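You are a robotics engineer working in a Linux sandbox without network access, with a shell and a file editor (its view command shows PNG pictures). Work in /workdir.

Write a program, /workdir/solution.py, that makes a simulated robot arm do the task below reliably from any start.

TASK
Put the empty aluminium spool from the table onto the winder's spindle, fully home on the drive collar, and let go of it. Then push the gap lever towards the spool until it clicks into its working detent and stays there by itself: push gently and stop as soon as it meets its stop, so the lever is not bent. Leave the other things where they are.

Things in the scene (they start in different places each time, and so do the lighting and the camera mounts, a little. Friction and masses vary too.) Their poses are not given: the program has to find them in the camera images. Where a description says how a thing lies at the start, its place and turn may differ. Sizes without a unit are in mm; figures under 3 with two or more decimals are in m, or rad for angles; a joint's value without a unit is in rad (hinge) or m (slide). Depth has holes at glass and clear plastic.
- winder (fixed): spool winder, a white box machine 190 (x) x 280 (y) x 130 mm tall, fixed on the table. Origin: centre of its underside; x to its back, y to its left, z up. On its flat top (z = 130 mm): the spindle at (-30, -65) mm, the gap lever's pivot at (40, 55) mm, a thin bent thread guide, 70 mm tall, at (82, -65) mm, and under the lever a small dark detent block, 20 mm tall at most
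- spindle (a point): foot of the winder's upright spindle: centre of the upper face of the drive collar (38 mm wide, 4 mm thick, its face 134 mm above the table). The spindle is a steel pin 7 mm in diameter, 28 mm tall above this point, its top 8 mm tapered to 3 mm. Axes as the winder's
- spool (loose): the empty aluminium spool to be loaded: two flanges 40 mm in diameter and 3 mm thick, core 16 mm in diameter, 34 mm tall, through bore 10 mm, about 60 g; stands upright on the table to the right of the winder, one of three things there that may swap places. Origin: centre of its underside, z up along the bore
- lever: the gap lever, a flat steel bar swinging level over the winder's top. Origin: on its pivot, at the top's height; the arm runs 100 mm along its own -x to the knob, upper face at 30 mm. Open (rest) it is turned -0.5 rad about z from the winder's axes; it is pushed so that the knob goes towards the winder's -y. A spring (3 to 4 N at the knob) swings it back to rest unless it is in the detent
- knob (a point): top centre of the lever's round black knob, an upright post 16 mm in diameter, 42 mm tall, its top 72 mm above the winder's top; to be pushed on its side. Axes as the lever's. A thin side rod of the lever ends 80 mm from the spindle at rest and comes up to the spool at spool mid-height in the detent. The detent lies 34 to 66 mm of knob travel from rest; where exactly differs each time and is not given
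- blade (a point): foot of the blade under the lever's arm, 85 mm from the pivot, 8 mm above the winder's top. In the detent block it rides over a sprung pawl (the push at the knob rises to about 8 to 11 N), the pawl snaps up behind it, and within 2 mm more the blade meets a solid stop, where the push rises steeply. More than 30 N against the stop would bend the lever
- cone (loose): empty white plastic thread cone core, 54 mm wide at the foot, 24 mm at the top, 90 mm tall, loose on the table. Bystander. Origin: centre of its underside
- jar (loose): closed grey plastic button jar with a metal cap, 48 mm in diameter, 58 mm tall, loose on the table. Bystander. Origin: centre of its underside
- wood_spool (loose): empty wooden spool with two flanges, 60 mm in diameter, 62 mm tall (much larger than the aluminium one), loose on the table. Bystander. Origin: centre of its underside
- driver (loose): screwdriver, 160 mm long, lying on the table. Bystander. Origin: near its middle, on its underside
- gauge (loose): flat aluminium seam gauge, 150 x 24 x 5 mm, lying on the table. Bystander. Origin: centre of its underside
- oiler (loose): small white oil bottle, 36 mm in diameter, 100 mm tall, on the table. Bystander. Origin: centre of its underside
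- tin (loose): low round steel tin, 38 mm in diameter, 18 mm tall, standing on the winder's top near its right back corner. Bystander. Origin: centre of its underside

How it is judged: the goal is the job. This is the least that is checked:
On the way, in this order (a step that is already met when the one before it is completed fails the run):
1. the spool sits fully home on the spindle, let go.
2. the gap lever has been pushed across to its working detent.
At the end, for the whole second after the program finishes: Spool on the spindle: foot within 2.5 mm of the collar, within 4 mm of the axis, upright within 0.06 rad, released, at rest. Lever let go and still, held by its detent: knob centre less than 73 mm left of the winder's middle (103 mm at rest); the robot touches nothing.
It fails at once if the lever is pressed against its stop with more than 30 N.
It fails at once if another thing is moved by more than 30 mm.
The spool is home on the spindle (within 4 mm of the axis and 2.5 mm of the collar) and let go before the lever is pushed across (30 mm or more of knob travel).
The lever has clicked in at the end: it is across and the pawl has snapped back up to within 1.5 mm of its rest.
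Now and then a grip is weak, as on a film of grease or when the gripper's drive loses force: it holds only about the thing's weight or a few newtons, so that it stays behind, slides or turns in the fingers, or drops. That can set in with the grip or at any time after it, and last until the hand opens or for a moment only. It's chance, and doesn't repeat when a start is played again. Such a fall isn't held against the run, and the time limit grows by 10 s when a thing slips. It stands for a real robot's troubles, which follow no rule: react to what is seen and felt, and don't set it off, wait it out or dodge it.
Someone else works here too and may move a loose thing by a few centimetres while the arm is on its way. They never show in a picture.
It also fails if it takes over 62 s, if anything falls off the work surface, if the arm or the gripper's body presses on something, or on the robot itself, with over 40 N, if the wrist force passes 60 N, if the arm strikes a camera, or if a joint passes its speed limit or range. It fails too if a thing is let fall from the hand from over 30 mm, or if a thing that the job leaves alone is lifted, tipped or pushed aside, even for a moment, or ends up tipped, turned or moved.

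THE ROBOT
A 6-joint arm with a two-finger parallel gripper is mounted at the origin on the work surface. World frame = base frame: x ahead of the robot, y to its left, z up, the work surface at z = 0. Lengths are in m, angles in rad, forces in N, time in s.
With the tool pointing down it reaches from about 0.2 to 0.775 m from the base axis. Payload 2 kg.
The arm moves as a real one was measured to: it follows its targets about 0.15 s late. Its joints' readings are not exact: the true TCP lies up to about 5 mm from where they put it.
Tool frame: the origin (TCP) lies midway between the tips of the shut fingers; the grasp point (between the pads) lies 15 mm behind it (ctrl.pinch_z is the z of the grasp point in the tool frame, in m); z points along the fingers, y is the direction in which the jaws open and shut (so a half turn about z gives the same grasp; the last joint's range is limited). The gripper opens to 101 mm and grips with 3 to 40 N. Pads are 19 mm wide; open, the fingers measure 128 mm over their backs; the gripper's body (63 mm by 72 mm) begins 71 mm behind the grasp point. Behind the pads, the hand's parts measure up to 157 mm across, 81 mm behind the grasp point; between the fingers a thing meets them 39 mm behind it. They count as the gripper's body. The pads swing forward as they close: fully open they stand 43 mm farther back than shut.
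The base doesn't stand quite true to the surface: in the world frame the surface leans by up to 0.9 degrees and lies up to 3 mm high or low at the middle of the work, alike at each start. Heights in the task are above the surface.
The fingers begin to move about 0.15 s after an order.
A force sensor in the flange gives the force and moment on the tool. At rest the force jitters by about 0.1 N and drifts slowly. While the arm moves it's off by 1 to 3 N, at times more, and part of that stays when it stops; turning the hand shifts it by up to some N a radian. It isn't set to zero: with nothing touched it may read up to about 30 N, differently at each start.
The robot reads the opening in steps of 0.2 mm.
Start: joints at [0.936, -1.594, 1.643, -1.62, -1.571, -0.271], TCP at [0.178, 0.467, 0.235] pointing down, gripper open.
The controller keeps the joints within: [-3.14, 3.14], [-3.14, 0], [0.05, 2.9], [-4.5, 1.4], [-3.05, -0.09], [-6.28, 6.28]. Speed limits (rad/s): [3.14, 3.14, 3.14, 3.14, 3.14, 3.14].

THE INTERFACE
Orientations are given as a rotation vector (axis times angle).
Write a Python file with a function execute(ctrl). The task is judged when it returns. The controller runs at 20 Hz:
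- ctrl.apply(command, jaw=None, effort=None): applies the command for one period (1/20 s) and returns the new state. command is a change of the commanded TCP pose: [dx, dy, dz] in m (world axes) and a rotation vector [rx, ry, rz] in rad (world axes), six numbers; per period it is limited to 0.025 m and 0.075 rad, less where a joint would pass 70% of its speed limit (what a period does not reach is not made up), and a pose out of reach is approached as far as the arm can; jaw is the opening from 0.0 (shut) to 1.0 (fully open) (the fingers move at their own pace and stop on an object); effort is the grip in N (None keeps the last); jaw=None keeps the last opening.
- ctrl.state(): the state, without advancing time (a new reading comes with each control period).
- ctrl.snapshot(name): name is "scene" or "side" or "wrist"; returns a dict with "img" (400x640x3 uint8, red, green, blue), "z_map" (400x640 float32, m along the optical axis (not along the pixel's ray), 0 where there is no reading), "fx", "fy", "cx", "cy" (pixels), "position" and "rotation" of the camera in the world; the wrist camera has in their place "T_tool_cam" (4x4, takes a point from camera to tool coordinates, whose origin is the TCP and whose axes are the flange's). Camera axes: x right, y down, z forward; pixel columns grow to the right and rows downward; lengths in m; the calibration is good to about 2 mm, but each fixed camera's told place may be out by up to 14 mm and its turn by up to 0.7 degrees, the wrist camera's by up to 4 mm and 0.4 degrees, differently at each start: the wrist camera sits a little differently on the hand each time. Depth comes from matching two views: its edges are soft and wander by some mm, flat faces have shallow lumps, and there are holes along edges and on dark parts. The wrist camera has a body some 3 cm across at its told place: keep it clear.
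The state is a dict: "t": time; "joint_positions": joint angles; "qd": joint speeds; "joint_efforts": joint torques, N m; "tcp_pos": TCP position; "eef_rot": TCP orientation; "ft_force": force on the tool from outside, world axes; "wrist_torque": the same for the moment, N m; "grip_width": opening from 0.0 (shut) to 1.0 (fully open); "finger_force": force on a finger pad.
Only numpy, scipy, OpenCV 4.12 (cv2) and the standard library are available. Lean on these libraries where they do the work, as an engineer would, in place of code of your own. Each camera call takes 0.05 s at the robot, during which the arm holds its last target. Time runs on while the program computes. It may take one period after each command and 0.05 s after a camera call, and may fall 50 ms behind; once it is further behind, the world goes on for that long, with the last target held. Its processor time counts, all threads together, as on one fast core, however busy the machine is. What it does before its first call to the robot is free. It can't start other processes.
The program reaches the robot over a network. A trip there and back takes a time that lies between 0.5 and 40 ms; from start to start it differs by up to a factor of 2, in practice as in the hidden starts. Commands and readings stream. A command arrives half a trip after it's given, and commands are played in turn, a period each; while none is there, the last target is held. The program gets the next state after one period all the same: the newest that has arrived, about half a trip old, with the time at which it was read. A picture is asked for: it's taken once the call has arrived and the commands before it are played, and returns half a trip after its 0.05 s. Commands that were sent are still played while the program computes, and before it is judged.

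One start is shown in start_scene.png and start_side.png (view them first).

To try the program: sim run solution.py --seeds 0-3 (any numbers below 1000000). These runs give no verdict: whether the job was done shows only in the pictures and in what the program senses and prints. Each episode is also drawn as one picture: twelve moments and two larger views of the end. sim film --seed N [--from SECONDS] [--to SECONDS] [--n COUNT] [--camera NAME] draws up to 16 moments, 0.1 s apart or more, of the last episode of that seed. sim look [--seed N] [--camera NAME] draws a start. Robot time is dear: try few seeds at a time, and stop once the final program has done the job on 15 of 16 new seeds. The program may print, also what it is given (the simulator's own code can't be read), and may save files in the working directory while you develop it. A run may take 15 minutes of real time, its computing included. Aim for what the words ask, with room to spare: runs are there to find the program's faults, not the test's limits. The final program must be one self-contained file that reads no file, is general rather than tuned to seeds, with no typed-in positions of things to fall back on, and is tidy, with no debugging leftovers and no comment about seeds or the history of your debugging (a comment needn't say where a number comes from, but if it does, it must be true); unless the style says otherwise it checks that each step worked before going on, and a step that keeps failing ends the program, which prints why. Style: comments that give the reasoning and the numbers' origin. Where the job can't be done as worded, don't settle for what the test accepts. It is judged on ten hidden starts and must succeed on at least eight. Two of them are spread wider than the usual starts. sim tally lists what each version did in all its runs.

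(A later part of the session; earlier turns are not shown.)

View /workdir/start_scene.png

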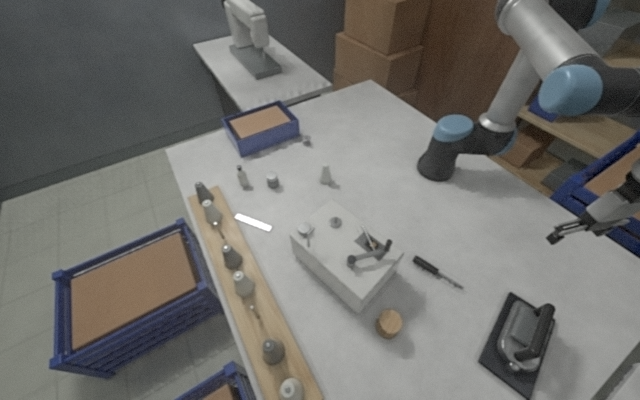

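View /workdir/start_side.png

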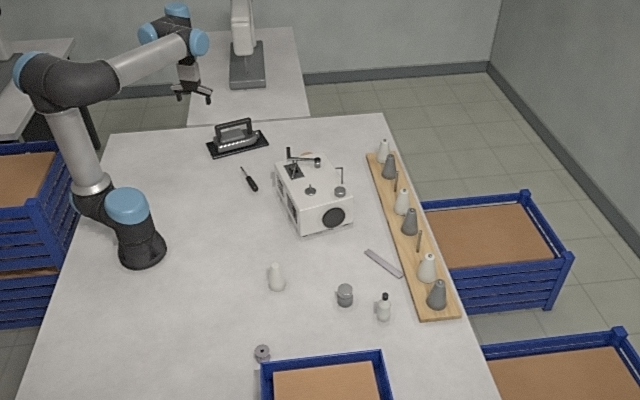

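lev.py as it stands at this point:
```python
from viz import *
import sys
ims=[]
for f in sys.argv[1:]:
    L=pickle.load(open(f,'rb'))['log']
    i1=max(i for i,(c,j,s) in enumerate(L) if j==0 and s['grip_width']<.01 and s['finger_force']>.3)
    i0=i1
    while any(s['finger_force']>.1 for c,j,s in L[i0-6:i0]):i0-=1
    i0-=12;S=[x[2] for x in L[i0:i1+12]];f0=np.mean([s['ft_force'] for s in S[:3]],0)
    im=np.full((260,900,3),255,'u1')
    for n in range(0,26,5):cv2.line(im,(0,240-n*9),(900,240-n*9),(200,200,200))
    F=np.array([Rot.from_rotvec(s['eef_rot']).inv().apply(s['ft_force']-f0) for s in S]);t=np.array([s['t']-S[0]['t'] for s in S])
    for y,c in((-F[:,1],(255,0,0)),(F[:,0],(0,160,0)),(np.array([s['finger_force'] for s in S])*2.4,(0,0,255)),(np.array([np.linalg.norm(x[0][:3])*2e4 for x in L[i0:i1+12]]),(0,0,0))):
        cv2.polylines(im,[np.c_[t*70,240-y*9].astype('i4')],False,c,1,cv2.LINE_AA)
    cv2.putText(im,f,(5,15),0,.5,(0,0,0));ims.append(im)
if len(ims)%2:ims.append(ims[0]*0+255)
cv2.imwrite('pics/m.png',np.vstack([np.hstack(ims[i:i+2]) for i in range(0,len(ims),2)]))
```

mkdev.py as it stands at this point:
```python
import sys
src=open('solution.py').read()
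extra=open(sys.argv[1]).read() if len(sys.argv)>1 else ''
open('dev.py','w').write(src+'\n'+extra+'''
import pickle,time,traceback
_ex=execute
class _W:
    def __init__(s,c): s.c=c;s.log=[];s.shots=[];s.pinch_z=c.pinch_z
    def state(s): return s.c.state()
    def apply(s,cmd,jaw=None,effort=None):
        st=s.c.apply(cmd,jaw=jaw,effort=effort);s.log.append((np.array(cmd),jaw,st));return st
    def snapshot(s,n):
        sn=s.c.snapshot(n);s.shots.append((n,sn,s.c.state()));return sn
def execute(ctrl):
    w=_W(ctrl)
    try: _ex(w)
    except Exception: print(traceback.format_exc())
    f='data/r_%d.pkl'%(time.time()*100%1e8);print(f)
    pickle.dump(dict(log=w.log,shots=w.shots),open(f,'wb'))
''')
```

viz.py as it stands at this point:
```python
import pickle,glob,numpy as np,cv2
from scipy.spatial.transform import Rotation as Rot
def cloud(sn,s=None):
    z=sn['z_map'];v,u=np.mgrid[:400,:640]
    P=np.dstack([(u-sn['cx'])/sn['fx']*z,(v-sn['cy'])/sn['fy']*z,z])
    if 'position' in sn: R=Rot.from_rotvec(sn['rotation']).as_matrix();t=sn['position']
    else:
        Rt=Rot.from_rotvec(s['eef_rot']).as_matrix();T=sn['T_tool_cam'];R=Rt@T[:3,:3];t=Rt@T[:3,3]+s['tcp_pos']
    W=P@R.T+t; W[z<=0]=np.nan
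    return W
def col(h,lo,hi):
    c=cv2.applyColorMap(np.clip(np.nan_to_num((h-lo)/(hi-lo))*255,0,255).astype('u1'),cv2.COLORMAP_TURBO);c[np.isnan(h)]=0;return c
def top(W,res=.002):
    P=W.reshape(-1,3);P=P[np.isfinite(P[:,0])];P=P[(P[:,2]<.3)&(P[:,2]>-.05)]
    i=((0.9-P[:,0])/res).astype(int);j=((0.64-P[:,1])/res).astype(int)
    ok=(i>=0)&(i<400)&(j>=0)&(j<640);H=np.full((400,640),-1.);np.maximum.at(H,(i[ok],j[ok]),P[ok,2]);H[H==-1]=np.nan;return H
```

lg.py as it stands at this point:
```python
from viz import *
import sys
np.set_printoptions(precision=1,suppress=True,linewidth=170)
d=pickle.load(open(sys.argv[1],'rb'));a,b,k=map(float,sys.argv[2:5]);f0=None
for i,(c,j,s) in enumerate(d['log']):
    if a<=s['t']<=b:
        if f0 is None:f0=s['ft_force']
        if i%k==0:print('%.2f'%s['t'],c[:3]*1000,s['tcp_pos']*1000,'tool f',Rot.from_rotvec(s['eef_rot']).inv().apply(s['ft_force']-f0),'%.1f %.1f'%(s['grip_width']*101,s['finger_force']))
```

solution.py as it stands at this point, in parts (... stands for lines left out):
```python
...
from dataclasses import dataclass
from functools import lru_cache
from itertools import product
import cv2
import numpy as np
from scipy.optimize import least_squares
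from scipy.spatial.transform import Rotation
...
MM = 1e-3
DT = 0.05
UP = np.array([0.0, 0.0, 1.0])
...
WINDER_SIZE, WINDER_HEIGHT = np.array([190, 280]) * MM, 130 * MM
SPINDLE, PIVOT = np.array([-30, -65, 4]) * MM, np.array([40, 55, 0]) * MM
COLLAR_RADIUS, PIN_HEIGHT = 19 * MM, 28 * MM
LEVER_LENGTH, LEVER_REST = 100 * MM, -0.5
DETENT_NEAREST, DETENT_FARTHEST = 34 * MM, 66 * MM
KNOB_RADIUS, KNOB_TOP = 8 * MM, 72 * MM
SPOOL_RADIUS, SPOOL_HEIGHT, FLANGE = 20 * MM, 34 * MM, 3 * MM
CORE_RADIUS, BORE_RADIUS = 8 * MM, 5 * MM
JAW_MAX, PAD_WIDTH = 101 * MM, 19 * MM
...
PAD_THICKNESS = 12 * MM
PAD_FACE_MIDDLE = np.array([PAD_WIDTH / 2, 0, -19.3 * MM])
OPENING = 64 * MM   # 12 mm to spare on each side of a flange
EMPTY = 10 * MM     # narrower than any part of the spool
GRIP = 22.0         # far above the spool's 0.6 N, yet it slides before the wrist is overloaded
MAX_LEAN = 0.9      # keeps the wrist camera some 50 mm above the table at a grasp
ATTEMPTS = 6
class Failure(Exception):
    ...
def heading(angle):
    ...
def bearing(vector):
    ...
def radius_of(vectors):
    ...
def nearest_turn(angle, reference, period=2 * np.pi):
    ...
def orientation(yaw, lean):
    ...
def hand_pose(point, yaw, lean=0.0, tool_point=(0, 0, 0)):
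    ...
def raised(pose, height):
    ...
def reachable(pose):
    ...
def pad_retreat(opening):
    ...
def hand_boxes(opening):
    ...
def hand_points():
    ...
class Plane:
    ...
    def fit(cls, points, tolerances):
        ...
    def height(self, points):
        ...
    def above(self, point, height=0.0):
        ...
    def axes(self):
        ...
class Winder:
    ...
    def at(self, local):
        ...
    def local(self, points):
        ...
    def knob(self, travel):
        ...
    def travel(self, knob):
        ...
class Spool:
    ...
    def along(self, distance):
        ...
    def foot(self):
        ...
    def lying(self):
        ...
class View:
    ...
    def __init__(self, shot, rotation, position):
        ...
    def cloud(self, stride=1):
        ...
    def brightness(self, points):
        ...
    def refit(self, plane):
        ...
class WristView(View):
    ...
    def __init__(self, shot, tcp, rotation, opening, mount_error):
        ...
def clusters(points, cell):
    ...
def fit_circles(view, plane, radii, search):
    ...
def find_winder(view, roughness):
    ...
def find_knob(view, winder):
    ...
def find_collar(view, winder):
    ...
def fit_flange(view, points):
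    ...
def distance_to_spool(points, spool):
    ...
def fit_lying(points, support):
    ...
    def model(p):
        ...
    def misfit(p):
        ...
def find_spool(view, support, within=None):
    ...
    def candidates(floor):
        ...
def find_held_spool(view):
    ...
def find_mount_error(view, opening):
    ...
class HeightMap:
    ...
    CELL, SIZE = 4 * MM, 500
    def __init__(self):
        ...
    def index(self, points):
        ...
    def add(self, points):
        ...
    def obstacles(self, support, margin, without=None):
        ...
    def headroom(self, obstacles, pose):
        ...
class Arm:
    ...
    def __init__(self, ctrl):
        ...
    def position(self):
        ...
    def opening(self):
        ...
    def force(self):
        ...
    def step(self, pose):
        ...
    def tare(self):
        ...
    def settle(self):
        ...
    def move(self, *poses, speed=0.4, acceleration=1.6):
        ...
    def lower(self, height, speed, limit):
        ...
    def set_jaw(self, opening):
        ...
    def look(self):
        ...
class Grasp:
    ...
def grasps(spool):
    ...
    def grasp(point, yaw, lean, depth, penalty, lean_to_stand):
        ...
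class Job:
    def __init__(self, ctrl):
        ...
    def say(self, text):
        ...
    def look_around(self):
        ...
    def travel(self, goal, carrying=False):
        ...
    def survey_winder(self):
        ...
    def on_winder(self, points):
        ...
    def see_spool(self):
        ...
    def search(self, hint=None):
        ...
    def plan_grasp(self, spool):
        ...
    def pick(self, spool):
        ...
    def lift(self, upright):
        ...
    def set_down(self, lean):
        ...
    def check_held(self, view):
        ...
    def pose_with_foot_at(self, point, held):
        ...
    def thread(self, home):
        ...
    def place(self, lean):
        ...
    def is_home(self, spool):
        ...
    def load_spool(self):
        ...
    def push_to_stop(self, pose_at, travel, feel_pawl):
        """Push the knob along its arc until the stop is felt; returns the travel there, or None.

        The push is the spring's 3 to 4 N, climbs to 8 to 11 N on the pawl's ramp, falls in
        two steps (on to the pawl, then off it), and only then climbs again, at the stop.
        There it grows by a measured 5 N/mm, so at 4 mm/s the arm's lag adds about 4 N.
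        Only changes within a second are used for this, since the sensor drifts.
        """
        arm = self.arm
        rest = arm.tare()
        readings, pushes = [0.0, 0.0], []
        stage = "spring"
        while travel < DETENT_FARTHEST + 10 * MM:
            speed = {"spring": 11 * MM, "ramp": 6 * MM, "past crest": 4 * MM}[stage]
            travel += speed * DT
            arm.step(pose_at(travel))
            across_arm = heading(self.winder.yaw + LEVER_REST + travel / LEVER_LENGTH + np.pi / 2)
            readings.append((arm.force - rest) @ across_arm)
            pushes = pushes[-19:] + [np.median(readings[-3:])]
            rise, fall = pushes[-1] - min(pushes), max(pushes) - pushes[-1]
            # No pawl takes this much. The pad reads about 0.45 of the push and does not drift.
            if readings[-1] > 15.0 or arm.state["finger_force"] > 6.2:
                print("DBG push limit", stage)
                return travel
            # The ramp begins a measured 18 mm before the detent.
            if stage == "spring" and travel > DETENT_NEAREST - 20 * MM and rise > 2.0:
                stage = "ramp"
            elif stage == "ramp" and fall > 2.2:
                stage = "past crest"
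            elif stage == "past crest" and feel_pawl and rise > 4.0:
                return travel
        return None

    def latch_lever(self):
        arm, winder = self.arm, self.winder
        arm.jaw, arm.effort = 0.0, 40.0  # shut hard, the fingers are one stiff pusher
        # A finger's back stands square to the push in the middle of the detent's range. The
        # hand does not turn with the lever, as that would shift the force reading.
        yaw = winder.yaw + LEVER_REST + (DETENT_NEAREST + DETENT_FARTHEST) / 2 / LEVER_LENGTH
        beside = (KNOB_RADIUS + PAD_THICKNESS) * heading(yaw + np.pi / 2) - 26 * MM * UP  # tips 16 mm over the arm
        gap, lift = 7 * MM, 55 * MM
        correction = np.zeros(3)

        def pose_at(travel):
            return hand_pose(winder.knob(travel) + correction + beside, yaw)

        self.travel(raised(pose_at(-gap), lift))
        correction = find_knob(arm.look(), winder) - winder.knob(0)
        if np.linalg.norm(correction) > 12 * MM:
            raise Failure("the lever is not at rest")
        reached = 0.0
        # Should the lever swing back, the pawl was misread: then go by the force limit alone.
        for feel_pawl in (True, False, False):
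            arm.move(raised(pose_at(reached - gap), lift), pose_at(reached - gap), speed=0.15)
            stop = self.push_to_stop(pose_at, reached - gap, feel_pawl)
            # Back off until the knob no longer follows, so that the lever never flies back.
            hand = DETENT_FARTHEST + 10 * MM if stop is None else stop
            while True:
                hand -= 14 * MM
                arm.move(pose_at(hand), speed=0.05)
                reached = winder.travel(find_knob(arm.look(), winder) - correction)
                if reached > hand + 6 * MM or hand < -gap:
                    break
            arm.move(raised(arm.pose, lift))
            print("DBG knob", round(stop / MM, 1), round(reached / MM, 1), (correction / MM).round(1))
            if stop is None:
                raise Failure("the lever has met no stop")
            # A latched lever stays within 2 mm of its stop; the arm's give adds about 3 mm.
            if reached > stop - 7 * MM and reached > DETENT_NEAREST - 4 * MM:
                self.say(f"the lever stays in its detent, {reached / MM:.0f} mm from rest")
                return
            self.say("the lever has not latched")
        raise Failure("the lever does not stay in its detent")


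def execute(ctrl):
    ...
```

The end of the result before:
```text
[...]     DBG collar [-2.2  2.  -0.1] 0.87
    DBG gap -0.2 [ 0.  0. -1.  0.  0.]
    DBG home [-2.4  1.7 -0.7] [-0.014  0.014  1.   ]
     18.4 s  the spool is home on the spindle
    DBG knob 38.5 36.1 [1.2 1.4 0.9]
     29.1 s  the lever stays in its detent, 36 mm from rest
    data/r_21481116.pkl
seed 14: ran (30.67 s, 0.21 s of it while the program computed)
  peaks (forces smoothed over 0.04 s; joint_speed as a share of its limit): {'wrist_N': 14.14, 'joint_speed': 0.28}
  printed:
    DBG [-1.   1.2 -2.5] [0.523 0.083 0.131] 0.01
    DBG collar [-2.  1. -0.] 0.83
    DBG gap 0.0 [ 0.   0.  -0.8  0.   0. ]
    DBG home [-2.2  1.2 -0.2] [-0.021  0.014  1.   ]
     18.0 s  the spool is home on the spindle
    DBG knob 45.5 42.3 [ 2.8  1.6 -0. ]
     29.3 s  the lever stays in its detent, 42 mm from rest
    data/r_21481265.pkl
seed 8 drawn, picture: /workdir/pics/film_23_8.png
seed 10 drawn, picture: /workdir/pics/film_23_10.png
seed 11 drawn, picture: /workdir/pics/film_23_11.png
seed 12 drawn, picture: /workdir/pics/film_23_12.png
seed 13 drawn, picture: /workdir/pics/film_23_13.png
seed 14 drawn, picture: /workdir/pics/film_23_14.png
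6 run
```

```bash
cd /workdir; python3 lev.py $(grep -o 'data/r_.*pkl' out.txt)
```

View /workdir/pics/m.png

View /workdir/pics/film_23_10.png

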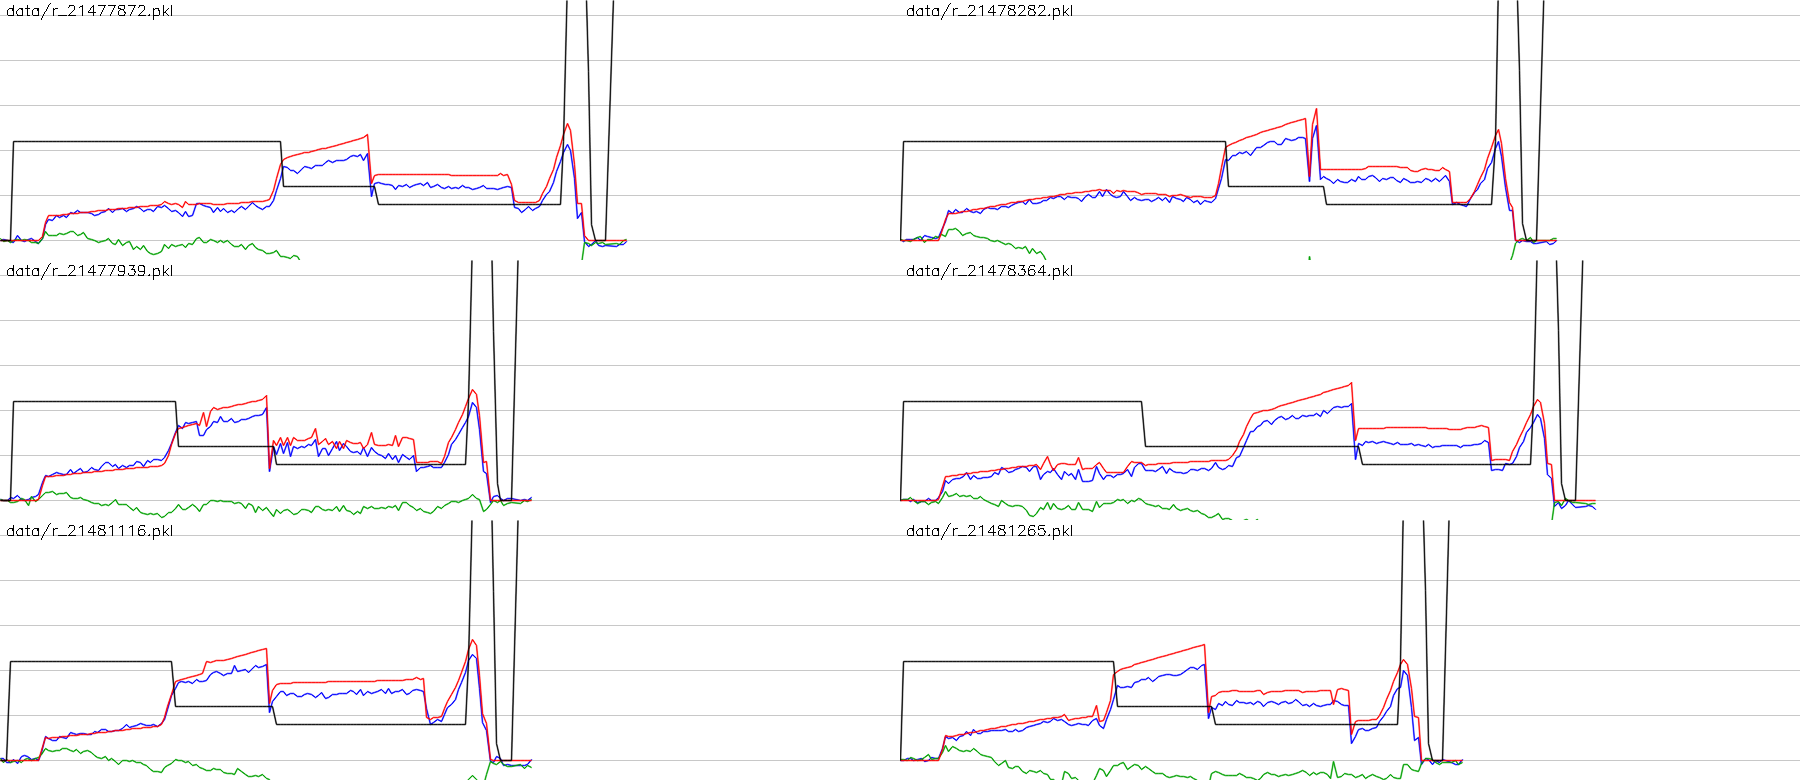

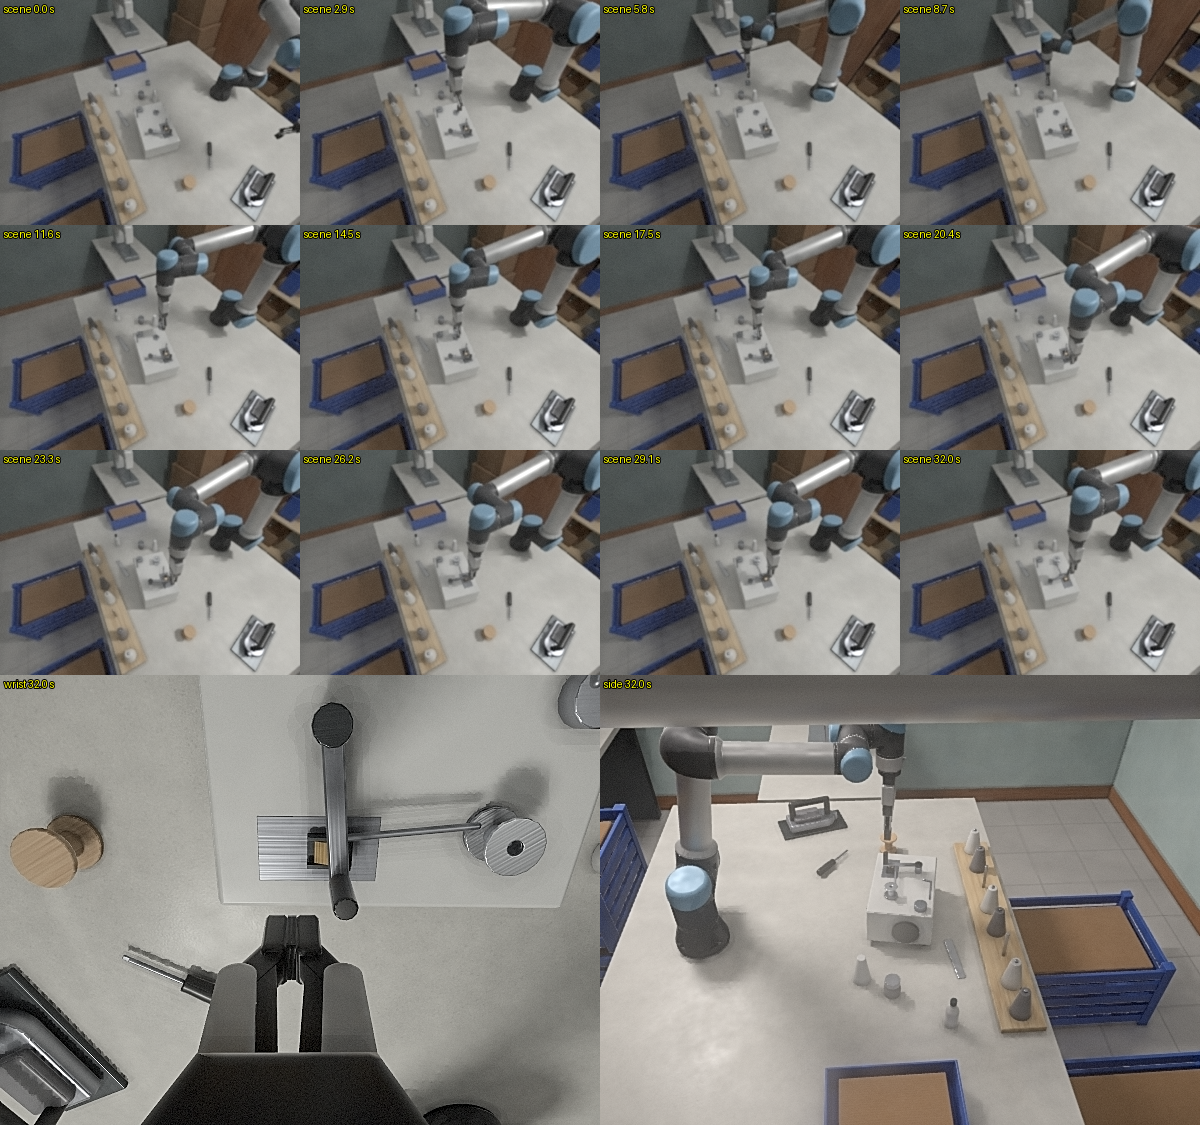

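```bash
cd /workdir; python3 - <<'E'
s=open('solution.py').read()
s=s.replace('''        stage = "spring"
''','''        stage, crest = "spring", None
''')
s=s.replace('''if readings[-1] > 15.0 or arm.state["finger_force"] > 6.2:''','''if readings[-1] > 16.0 or arm.state["finger_force"] > 7.5:''')
s=s.replace('''            elif stage == "ramp" and fall > 2.2:
                stage = "past crest"
            elif stage == "past crest" and feel_pawl and rise > 4.0:
''','''            elif stage == "ramp" and fall > 2.2 and max(pushes) > 6.0:
                stage, crest = "past crest", travel
            elif stage == "past crest" and feel_pawl and rise > 4.0 and travel > crest + 2 * MM:
''')
s=s.replace('''            return hand_pose(winder.knob(travel) + correction + beside, yaw)
''','''            rolled = KNOB_RADIUS * (travel - square) / LEVER_LENGTH  # the knob rolls on the finger
            return hand_pose(winder.knob(travel) + correction + beside - rolled * heading(yaw), yaw)
''')
s=s.replace('''        yaw = winder.yaw + LEVER_REST + (DETENT_NEAREST + DETENT_FARTHEST) / 2 / LEVER_LENGTH
''','''        square = (DETENT_NEAREST + DETENT_FARTHEST) / 2
        yaw = winder.yaw + LEVER_REST + square / LEVER_LENGTH
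''')
open('solution.py','w').write(s)
E
cat > x3.py <<'E'
_pl=Job.place
def place(self,lean):
    Job.place=_pl
    arm=self.arm;st=Arm.step;goal=self.winder.at(SPINDLE)
    trig=[.05,.10,.14][int(self.winder.top.point[0]*1e3)%3];n=[0]
    def step(pose):
        if n[0] or radius_of(arm.pose[:3]-goal)<trig+.03:
            n[0]+=1
            if n[0]==1: self.say('--- drop %.2f'%trig)
            arm.jaw=.043 if n[0]<7 else 0
            if n[0]==7: del arm.step
        st(arm,pose)
    arm.step=step
    _pl(self,lean)
Job.place=place
E
python3 mkdev.py x3.py; sim run dev.py --seeds 10 | tee out.txt | grep -v "DBG \(held\|shift\)"
```

```text
seed 10: ran (42.48 s, 0.31 s of it while the program computed)
  peaks (forces smoothed over 0.04 s; joint_speed as a share of its limit): {'wrist_N': 12.11, 'joint_speed': 0.46}
  printed:
    DBG [-1.9 -2.5 -0.3] [0.595 0.08  0.133] -0.16
    DBG grasp [ 0.435 -0.337  0.01   0.262  0.   ] 0.02
    DBG grasp [ 0.434 -0.337  0.01   0.262  0.   ] 0.02
     10.9 s  --- drop 0.10
     12.0 s  the spool has dropped
    DBG home [ -68.2 -148.9 -134.3] [ 0.004 -0.009  1.   ]
    DBG grasp [ 0.486 -0.133  0.009 -1.833 -0.2  ] 0.012
    DBG grasp [ 0.486 -0.134  0.009 -1.833 -0.2  ] 0.012
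    DBG collar [-2.   1.7 -0. ] 0.79
    DBG gap 0.1 [ 0.   0.  -0.6  0.   0. ]
    DBG home [-2.4  1.3 -1. ] [-0.016  0.012  1.   ]
     28.6 s  the spool is home on the spindle
    DBG knob 61.5 58.8 [ 2.   1.1 -0.3]
     41.1 s  the lever stays in its detent, 59 mm from rest
    data/r_21488347.pkl
seed 10 drawn, picture: /workdir/pics/film_24_10.png
1 run
```

```bash
cd /workdir; sed -i 's/\[.05,.10,.14\]/[.03,.06,.085]/' x3.py; python3 mkdev.py x3.py; sim run dev.py --seeds 15-19 | tee out.txt | grep -v "DBG \(held\|shift\|collar\|gap\)"
```

```text
seed 15: ran (58.22 s, 0.77 s of it while the program computed)
  peaks (forces smoothed over 0.04 s; joint_speed as a share of its limit): {'wrist_N': 11.05, 'joint_speed': 0.69}
  printed:
    DBG [ 1.4 -3.5 -4. ] [0.572 0.142 0.131] -0.22
    DBG grasp [ 0.392 -0.437  0.011 -1.571  0.   ] 0.02
    DBG grasp [ 0.393 -0.435  0.01  -1.571  0.   ] 0.02
     12.4 s  --- drop 0.06
     13.5 s  the spool has dropped
    DBG lying [ 337.9 -265.9   21.3] 1.66 0.98 373
    DBG home [-188.9 -367.4 -113.7] [-0.093  0.996 -0.008]
    DBG grasp [ 0.337 -0.259  0.009 -1.478 -0.6  ] 0.02
    DBG lying [ 340.3 -263.6   20.8] 1.7 1.0 360
    DBG grasp [ 0.341 -0.271  0.008 -1.444  0.6  ] 0.02
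     21.9 s  the spool lies on its side: standing it up
    DBG home [-249.9 -578.3 -133.7] [-0.011  0.002  1.   ]
    DBG grasp [ 0.278 -0.494  0.008 -1.571  0.   ] 0.02
    DBG grasp [ 0.278 -0.493  0.009 -1.571  0.   ] 0.02
    DBG home [-1.2  1.4 -0.4] [-0.013  0.009  1.   ]
     44.2 s  the spool is home on the spindle
    DBG knob 60.8 58.8 [ 3.3  0.4 -0.1]
     56.9 s  the lever stays in its detent, 59 mm from rest
    data/r_21494461.pkl
seed 16: ran (41.16 s, 0.51 s of it while the program computed)
  peaks (forces smoothed over 0.04 s; joint_speed as a share of its limit): {'wrist_N': 10.68, 'joint_speed': 0.26}; upsets: ['spool was moved 20 mm at 4.9 s']
  printed:
    DBG [-1.1 -0.6 -3.9] [0.563 0.102 0.132] -0.07
    DBG grasp [ 0.339 -0.425  0.011 -0.262  0.   ] 0.02
    DBG grasp [ 0.359 -0.427  0.009 -0.524  0.   ] 0.02
    DBG grasp [ 0.359 -0.427  0.01  -0.524  0.   ] 0.02
     12.6 s  --- drop 0.09
     13.7 s  the spool has dropped
    DBG home [-56.6 -63.7  -4.9] [-0.023  0.007  1.   ]
    DBG grasp [ 0.472 -0.024  0.138  0.     0.   ] 0.02
    DBG grasp [ 0.471 -0.024  0.137  0.     0.   ] 0.02
    DBG home [-2.7  0.7 -0.7] [-0.011  0.012  1.   ]
     27.0 s  the spool is home on the spindle
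    DBG knob 63.8 61.7 [2.1 0.5 0.5]
     39.8 s  the lever stays in its detent, 62 mm from rest
    data/r_21493247.pkl
seed 17: ran (59.66 s, 1.06 s of it while the program computed)
  peaks (forces smoothed over 0.04 s; joint_speed as a share of its limit): {'wrist_N': 26.56, 'joint_speed': 0.42}
  printed:
    DBG [ 3.5 -0.3 -3.9] [0.586 0.075 0.133] -0.06
    DBG grasp [ 0.442 -0.313  0.012 -0.785  0.   ] 0.02
    DBG grasp [ 0.443 -0.313  0.01  -0.785  0.   ] 0.02
     10.0 s  the grip does not hold the spool firmly
    DBG home [-108.7 -324.7 -133.9] [-0.015  0.011  1.   ]
    DBG grasp [ 0.443 -0.312  0.01  -0.785  0.   ] 0.02
    DBG grasp [ 0.443 -0.312  0.01  -0.785  0.   ] 0.02
     17.2 s  --- drop 0.06
     18.1 s  the spool has dropped
    DBG lying [501.6  20.2 151.7] 1.25 1.0 306
    DBG home [-56.1  -7.9  14.5] [ 0.318  0.948 -0.01 ]
    DBG grasp [ 0.5    0.016  0.141  1.247 -0.8  ] 0.012
    DBG lying [504.5  20.8 151.7] 1.16 1.0 341
    DBG grasp [ 0.503  0.016  0.141  1.156 -0.8  ] 0.012
    DBG lying [504.2  20.3 149.6] 1.27 1.0 309
     26.3 s  the spool lies on its side: standing it up
    DBG home [-181.5   85.2 -137.4] [-0.025  0.017  1.   ]
    DBG grasp [0.37  0.098 0.006 1.309 0.   ] 0.02
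    DBG grasp [0.369 0.096 0.005 1.309 0.   ] 0.02
    DBG home [-3.3  0.7 -1.2] [-0.008  0.011  1.   ]
     46.5 s  the spool is home on the spindle
    DBG knob 53.3 50.4 [0.2 0.4 0.5]
     58.3 s  the lever stays in its detent, 50 mm from rest
    data/r_21494789.pkl
seed 18: ran (42.28 s, 0.42 s of it while the program computed)
  peaks (forces smoothed over 0.04 s; joint_speed as a share of its limit): {'wrist_N': 12.18, 'joint_speed': 0.57}; upsets: ['spool was moved 35 mm at 4.7 s']
  printed:
    DBG [-1.1  0.8 -4.8] [0.55  0.131 0.132] -0.2
    DBG grasp [ 0.473 -0.149  0.009 -0.262  0.   ] 0.02
    DBG grasp [ 0.504 -0.131  0.009 -0.262  0.   ] 0.02
    DBG grasp [ 0.504 -0.131  0.009 -0.262  0.   ] 0.02
     11.1 s  --- drop 0.06
     12.0 s  the spool has dropped
    DBG home [-138.1  141.3 -138.7] [-0.008  0.025  1.   ]
    DBG grasp [ 0.37   0.215  0.004 -0.785  0.   ] 0.008
    DBG grasp [ 0.372  0.217  0.004 -1.047  0.   ] 0.02
    DBG home [-2.2  1.8 -1. ] [-0.011  0.012  1.   ]
     29.2 s  the spool is home on the spindle
    DBG knob 49.2 46.4 [2.2 1.  0.1]
     40.9 s  the lever stays in its detent, 46 mm from rest
    data/r_21493175.pkl
seed 19: ran (52.18 s, 0.63 s of it while the program computed)
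  peaks (forces smoothed over 0.04 s; joint_speed as a share of its limit): {'wrist_N': 23.33, 'joint_speed': 0.45}
  printed:
    DBG [-0.2 -1.5 -2. ] [0.553 0.152 0.131] -0.22
    DBG grasp [ 0.333 -0.326  0.009 -0.262  0.   ] 0.02
    DBG grasp [ 0.332 -0.325  0.008 -0.262  0.   ] 0.02
     11.5 s  --- drop 0.06
     12.4 s  the spool has dropped
    DBG lying [451.  110.8 149.8] 1.67 1.0 324
    DBG home [-57.3  -0.7  14.8] [-0.099  0.995 -0.013]
    DBG grasp [ 0.45   0.118  0.137 -1.472 -0.6  ] 0.016
    DBG lying [452.6 110.9 149.6] 1.7 0.99 345
    DBG grasp [ 0.451  0.12   0.136 -1.445 -0.4  ] 0.02
    DBG lying [453.4 111.6 149.8] 1.73 1.0 308
     20.0 s  the spool lies on its side: standing it up
    DBG home [-167.7   53.1 -138.1] [-0.014 -0.003  1.   ]
    DBG grasp [ 0.342  0.148  0.004 -1.571  0.   ] 0.02
    DBG grasp [ 0.342  0.148  0.004 -1.571  0.   ] 0.02
    DBG home [-2.8  1.6 -0.8] [-0.014  0.009  1.   ]
     39.6 s  the spool is home on the spindle
    DBG knob 45.3 43.5 [1.  1.1 0.4]
     50.9 s  the lever stays in its detent, 43 mm from rest
    data/r_21497962.pkl
seed 15 drawn, picture: /workdir/pics/film_29_15.png
seed 16 drawn, picture: /workdir/pics/film_29_16.png
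seed 17 drawn, picture: /workdir/pics/film_29_17.png
seed 18 drawn, picture: /workdir/pics/film_29_18.png
seed 19 drawn, picture: /workdir/pics/film_29_19.png
5 run
```

```bash
cd /workdir; cat > pk.py <<'E'
from viz import *
import sys
np.set_printoptions(precision=1,suppress=True,linewidth=170)
for f in sys.argv[1:]:
    L=pickle.load(open(f,'rb'))['log'];F=np.array([s['ft_force'] for c,j,s in L]);print(f);last=-99
    D=np.linalg.norm(F[8:]-F[:-8],axis=1)
    for i in np.where(D>7)[0]:
        if i-last>25:
            k=i+np.argmax(D[i:i+8]);s=L[k+8][2];print('  t=%.1f'%s['t'],s['tcp_pos']*1000,F[k+8]-F[k],round(s['grip_width']*101,1));last=i
E
python3 pk.py data/r_21494789.pkl data/r_21497962.pkl data/r_21494461.pkl;  sim film --seed 17 --from 17 --to 33 --n 16 --camera side
```

```text
data/r_21494789.pkl
  t=10.0 [ 443.2 -312.4   14. ] [-9.1  9.3 26.6] 38.1
  t=26.1 [502.3  15.9 147. ] [ 3.2  0.7 -7.4] 39.8
  t=31.8 [369.8  87.1  23.3] [-4.4  1.7 15.8] 39.8
  t=37.0 [369.6  96.4   4.9] [-6.4  0.5 13.3] 40.0
  t=45.3 [549.5  13.1 142.8] [-5.5  0.6 11.6] 39.8
  t=57.4 [532.9 162.2 177.8] [ -2.  -10.   -0.1] -0.0
data/r_21497962.pkl
  t=8.4 [ 332.1 -325.3    8. ] [-2.   3.9  9. ] 39.4
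  t=24.8 [340.5 169.3  23.8] [-6.  -7.7 24.7] 39.2
  t=30.2 [342.5 148.6   2.9] [-6.1 -0.6 12.4] 40.0
  t=38.4 [506.7  96.2 142. ] [-5.2  0.3 11.6] 39.2
  t=49.9 [517.7 254.1 176.2] [ -4.6 -10.1   0.9] -0.0
data/r_21494461.pkl
  t=8.9 [ 393.2 -436.3   10.1] [-4.2  4.5 14.7] 39.8
  t=21.3 [ 341.2 -270.6    8.5] [-0.3 -4.9 15.6] 39.6
  t=27.1 [ 278.2 -509.2   24.8] [-0.6  3.6  7.8] 39.4
  t=33.2 [ 278.  -494.     9.3] [-2.1  5.1 14. ] 40.0
  t=42.9 [527.5  85.4 141.5] [-4.   0.7 10.2] 39.8
  t=55.8 [532.5 226.8 176.3] [-3.2 -9.5 -0.9] -0.0
picture: /workdir/pics/part_1_17.png
```

View /workdir/pics/part_1_17.png

```bash
cd /workdir; python3 lg.py data/r_21494789.pkl 8.2 10.4 1; python3 lg.py data/r_21497962.pkl 24.4 25.1 1
```

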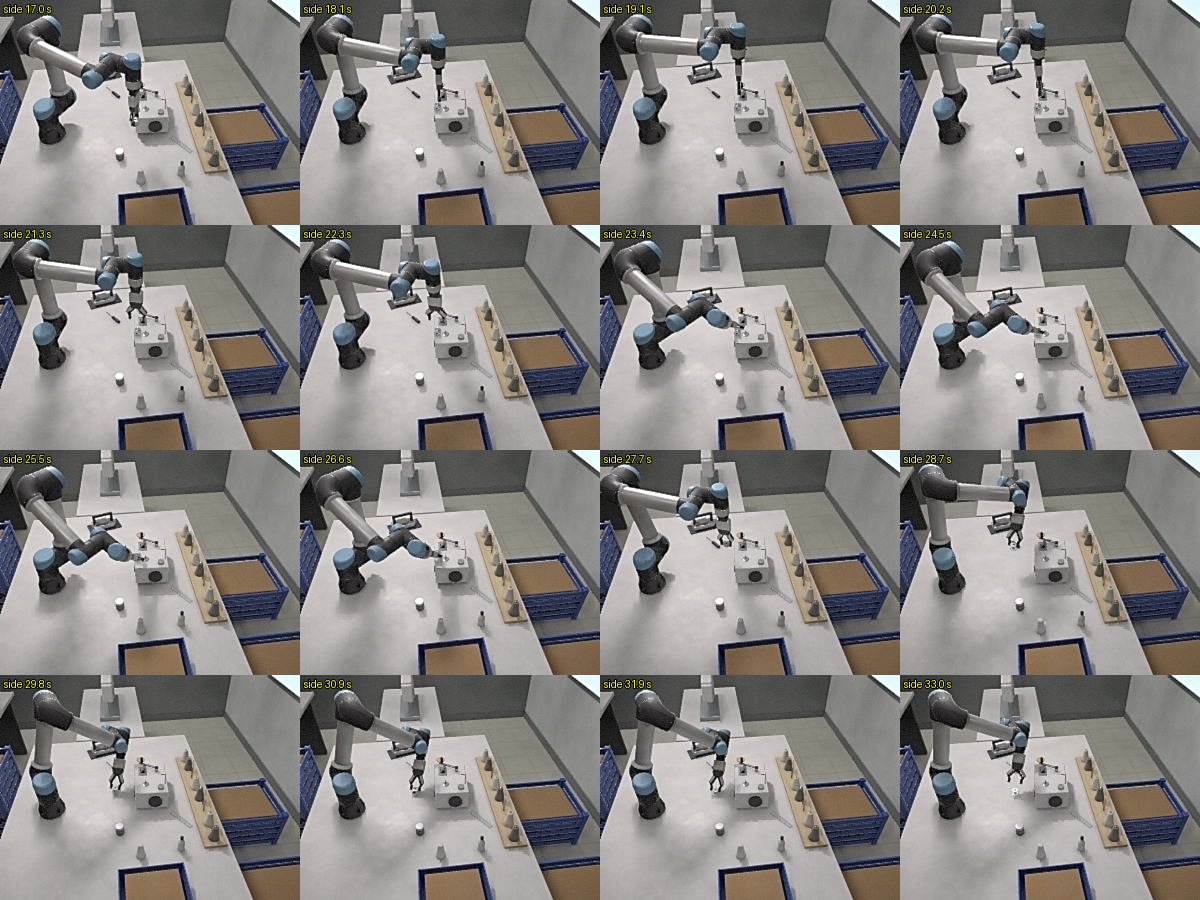

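```text
8.22 [0. 0. 0.] [ 443.2 -312.4    9.8] tool f [0. 0. 0.] 38.5 21.3
8.27 [0. 0. 0.] [ 443.2 -312.4    9.9] tool f [-1.3 -0.7 -0.7] 38.5 21.7
8.32 [0. 0. 0.] [ 443.2 -312.4    9.9] tool f [-1.5 -0.4 -0.7] 38.5 21.7
8.45 [0.  0.  1.7] [ 443.2 -312.5    9.9] tool f [-1.5 -0.3 -0.8] 38.5 21.7
8.50 [0.  0.  3.8] [ 443.2 -312.4   10. ] tool f [-0.5 -0.6  3.2] 38.5 21.4
8.55 [0. 0. 4.] [ 443.1 -312.2   10.5] tool f [-0.3 -0.7  3.6] 38.5 21.4
8.60 [0.  0.  2.4] [ 443.  -312.2   12.2] tool f [-0.3 -0.1  4.1] 38.5 21.4
8.65 [0.  0.  0.1] [ 443.1 -312.2   14.8] tool f [-0.8 -0.7  3.6] 38.5 21.4
8.70 [0. 0. 0.] [ 443.2 -312.3   17.5] tool f [-0.5 -1.   4.1] 38.5 21.4
8.75 [0. 0. 0.] [ 443.2 -312.4   19.4] tool f [-1.  -0.7  3.8] 38.5 21.4
8.80 [0. 0. 0.] [ 443.2 -312.4   20.5] tool f [-0.4 -0.8  3.8] 38.5 21.4
8.85 [0. 0. 0.] [ 443.2 -312.4   21.1] tool f [-0.5 -0.8  4. ] 38.5 21.4
8.90 [0. 0. 0.] [ 443.2 -312.3   21.4] tool f [-0.5 -0.3  3.7] 38.9 9.4
9.03 [0. 0. 0.] [ 443.2 -312.3   21.6] tool f [ 0.4 -0.5  5.5] 38.1 30.9
9.08 [0. 0. 0.] [ 443.1 -312.3   21.6] tool f [-0.3 -1.2  3.7] 38.1 31.6
9.13 [0. 0. 0.] [ 443.1 -312.3   21.6] tool f [-0.3 -1.   4.1] 38.1 31.6
9.18 [ 0.   0.  -0.6] [ 443.1 -312.3   21.7] tool f [ 0.  -0.6  4.1] 38.1 31.6
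9.23 [ 0.   0.  -0.6] [ 443.2 -312.3   21.6] tool f [-0.4 -0.5  3.7] 38.1 31.6
9.28 [ 0.   0.  -0.6] [ 443.2 -312.3   21.4] tool f [-0.2 -1.1  3.7] 38.1 31.6
9.33 [ 0.   0.  -0.6] [ 443.2 -312.3   21.1] tool f [-0.5 -0.7  3.9] 38.1 31.6
9.38 [ 0.   0.  -0.6] [ 443.2 -312.3   20.6] tool f [-0.2 -0.4  3.5] 38.1 31.6
9.43 [ 0.   0.  -0.6] [ 443.1 -312.3   20. ] tool f [-0.2 -0.5  3.4] 38.1 31.6
9.48 [ 0.   0.  -0.6] [ 443.1 -312.3   19.5] tool f [-0.6 -0.6  3.5] 38.1 31.6
9.53 [ 0.   0.  -0.6] [ 443.2 -312.3   18.9] tool f [-0.3 -0.4  3.9] 38.1 31.6
9.58 [ 0.   0.  -0.6] [ 443.1 -312.3   18.3] tool f [-0.6 -0.7  3.5] 38.1 31.6
9.63 [ 0.   0.  -0.6] [ 443.1 -312.3   17.7] tool f [-0.7 -0.1  3.9] 38.1 31.6
9.68 [ 0.   0.  -0.6] [ 443.1 -312.3   17.1] tool f [-0.6 -0.5  3.6] 38.1 31.6
9.73 [ 0.   0.  -0.6] [ 443.1 -312.3   16.5] tool f [-0.4 -0.4  3.9] 38.1 31.6
9.78 [ 0.   0.  -0.6] [ 443.1 -312.3   15.9] tool f [ 0.1 -0.5  3.7] 38.1 31.6
9.83 [ 0.   0.  -0.6] [ 443.2 -312.3   15.3] tool f [-0.1 -0.1  3.6] 38.1 31.6
9.88 [ 0.   0.  -0.6] [ 443.1 -312.3   14.7] tool f [-0.3 -0.3  3.6] 38.1 31.6
9.93 [ 0.   0.  -0.6] [ 443.2 -312.3   14.1] tool f [-5.9 -0.6 -9.7] 38.1 33.0
9.98 [0. 0. 2.] [ 443.2 -312.4   14. ] tool f [-11.8  -0.8 -20.7] 38.1 32.6
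10.03 [0. 0. 0.] [ 443.2 -312.4   14. ] tool f [-13.8  -0.2 -22.7] 38.1 31.4
10.08 [0. 0. 0.] [ 443.2 -312.3   14.1] tool f [-6.1 -0.3 -8.2] 38.1 29.9
10.13 [0. 0. 0.] [ 443.3 -312.4   14.2] tool f [-3.2 -0.5 -2.6] 38.1 29.4
10.18 [0. 0. 0.] [ 443.2 -312.4   14.2] tool f [-0.9 -0.1  2.5] 40.3 0.0
10.23 [0. 0. 0.] [ 443.2 -312.4   14.1] tool f [-0.6 -0.3  2.4] 46.4 0.0
10.28 [0. 0. 0.] [ 443.2 -312.4   14.1] tool f [-0.5 -0.3  2.1] 52.8 0.0
10.33 [0. 0. 0.] [ 443.2 -312.3   14.1] tool f [-0.5 -0.3  2.2] 59.0 0.0
10.38 [0. 0. 0.] [ 443.2 -312.3   14.1] tool f [-0.4 -0.3  2.8] 63.6 0.0
24.43 [ 0.   0.  -0.4] [340.2 169.2  26.4] tool f [0. 0. 0.] 39.2 20.7
24.48 [ 0.   0.  -0.4] [340.2 169.2  25.9] tool f [-0.3 -0.2 -0.3] 39.2 20.7
24.52 [ 0.   0.  -0.4] [340.2 169.2  25.5] tool f [-0.2 -0.2 -0.1] 39.2 20.7
24.57 [ 0.   0.  -0.4] [340.2 169.2  25. ] tool f [-0.3 -0.3  0.4] 39.2 20.7
24.62 [ 0.   0.  -0.4] [340.2 169.2  24.6] tool f [-1.8  0.2 -2.4] 39.2 20.9
24.68 [ 0.   0.  -0.4] [340.3 169.3  24.2] tool f [-6.8  2.1 -9.7] 39.2 21.4
24.73 [0.  0.  1.6] [340.4 169.3  24. ] tool f [-12.1   4.6 -17.9] 39.2 22.1
24.77 [0. 0. 0.] [340.5 169.3  23.8] tool f [-14.7   6.  -21.5] 39.2 22.3
24.82 [0. 0. 0.] [340.4 169.3  24. ] tool f [-10.6   4.3 -15.4] 39.2 21.9
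24.88 [0. 0. 0.] [340.4 169.2  24.1] tool f [ -7.8   2.9 -11.1] 39.2 21.5
24.93 [0. 0. 0.] [340.4 169.2  24.2] tool f [-1.  -0.3 -0.9] 41.4 0.0
24.98 [0. 0. 0.] [340.3 169.2  24.1] tool f [-1.  -0.3 -1. ] 47.5 0.0
25.02 [0. 0. 0.] [340.3 169.2  24.2] tool f [-1.2 -0.  -1.1] 53.9 0.0
25.07 [0. 0. 0.] [340.2 169.2  24.2] tool f [-1.3 -0.6 -0.9] 60.3 0.0
```

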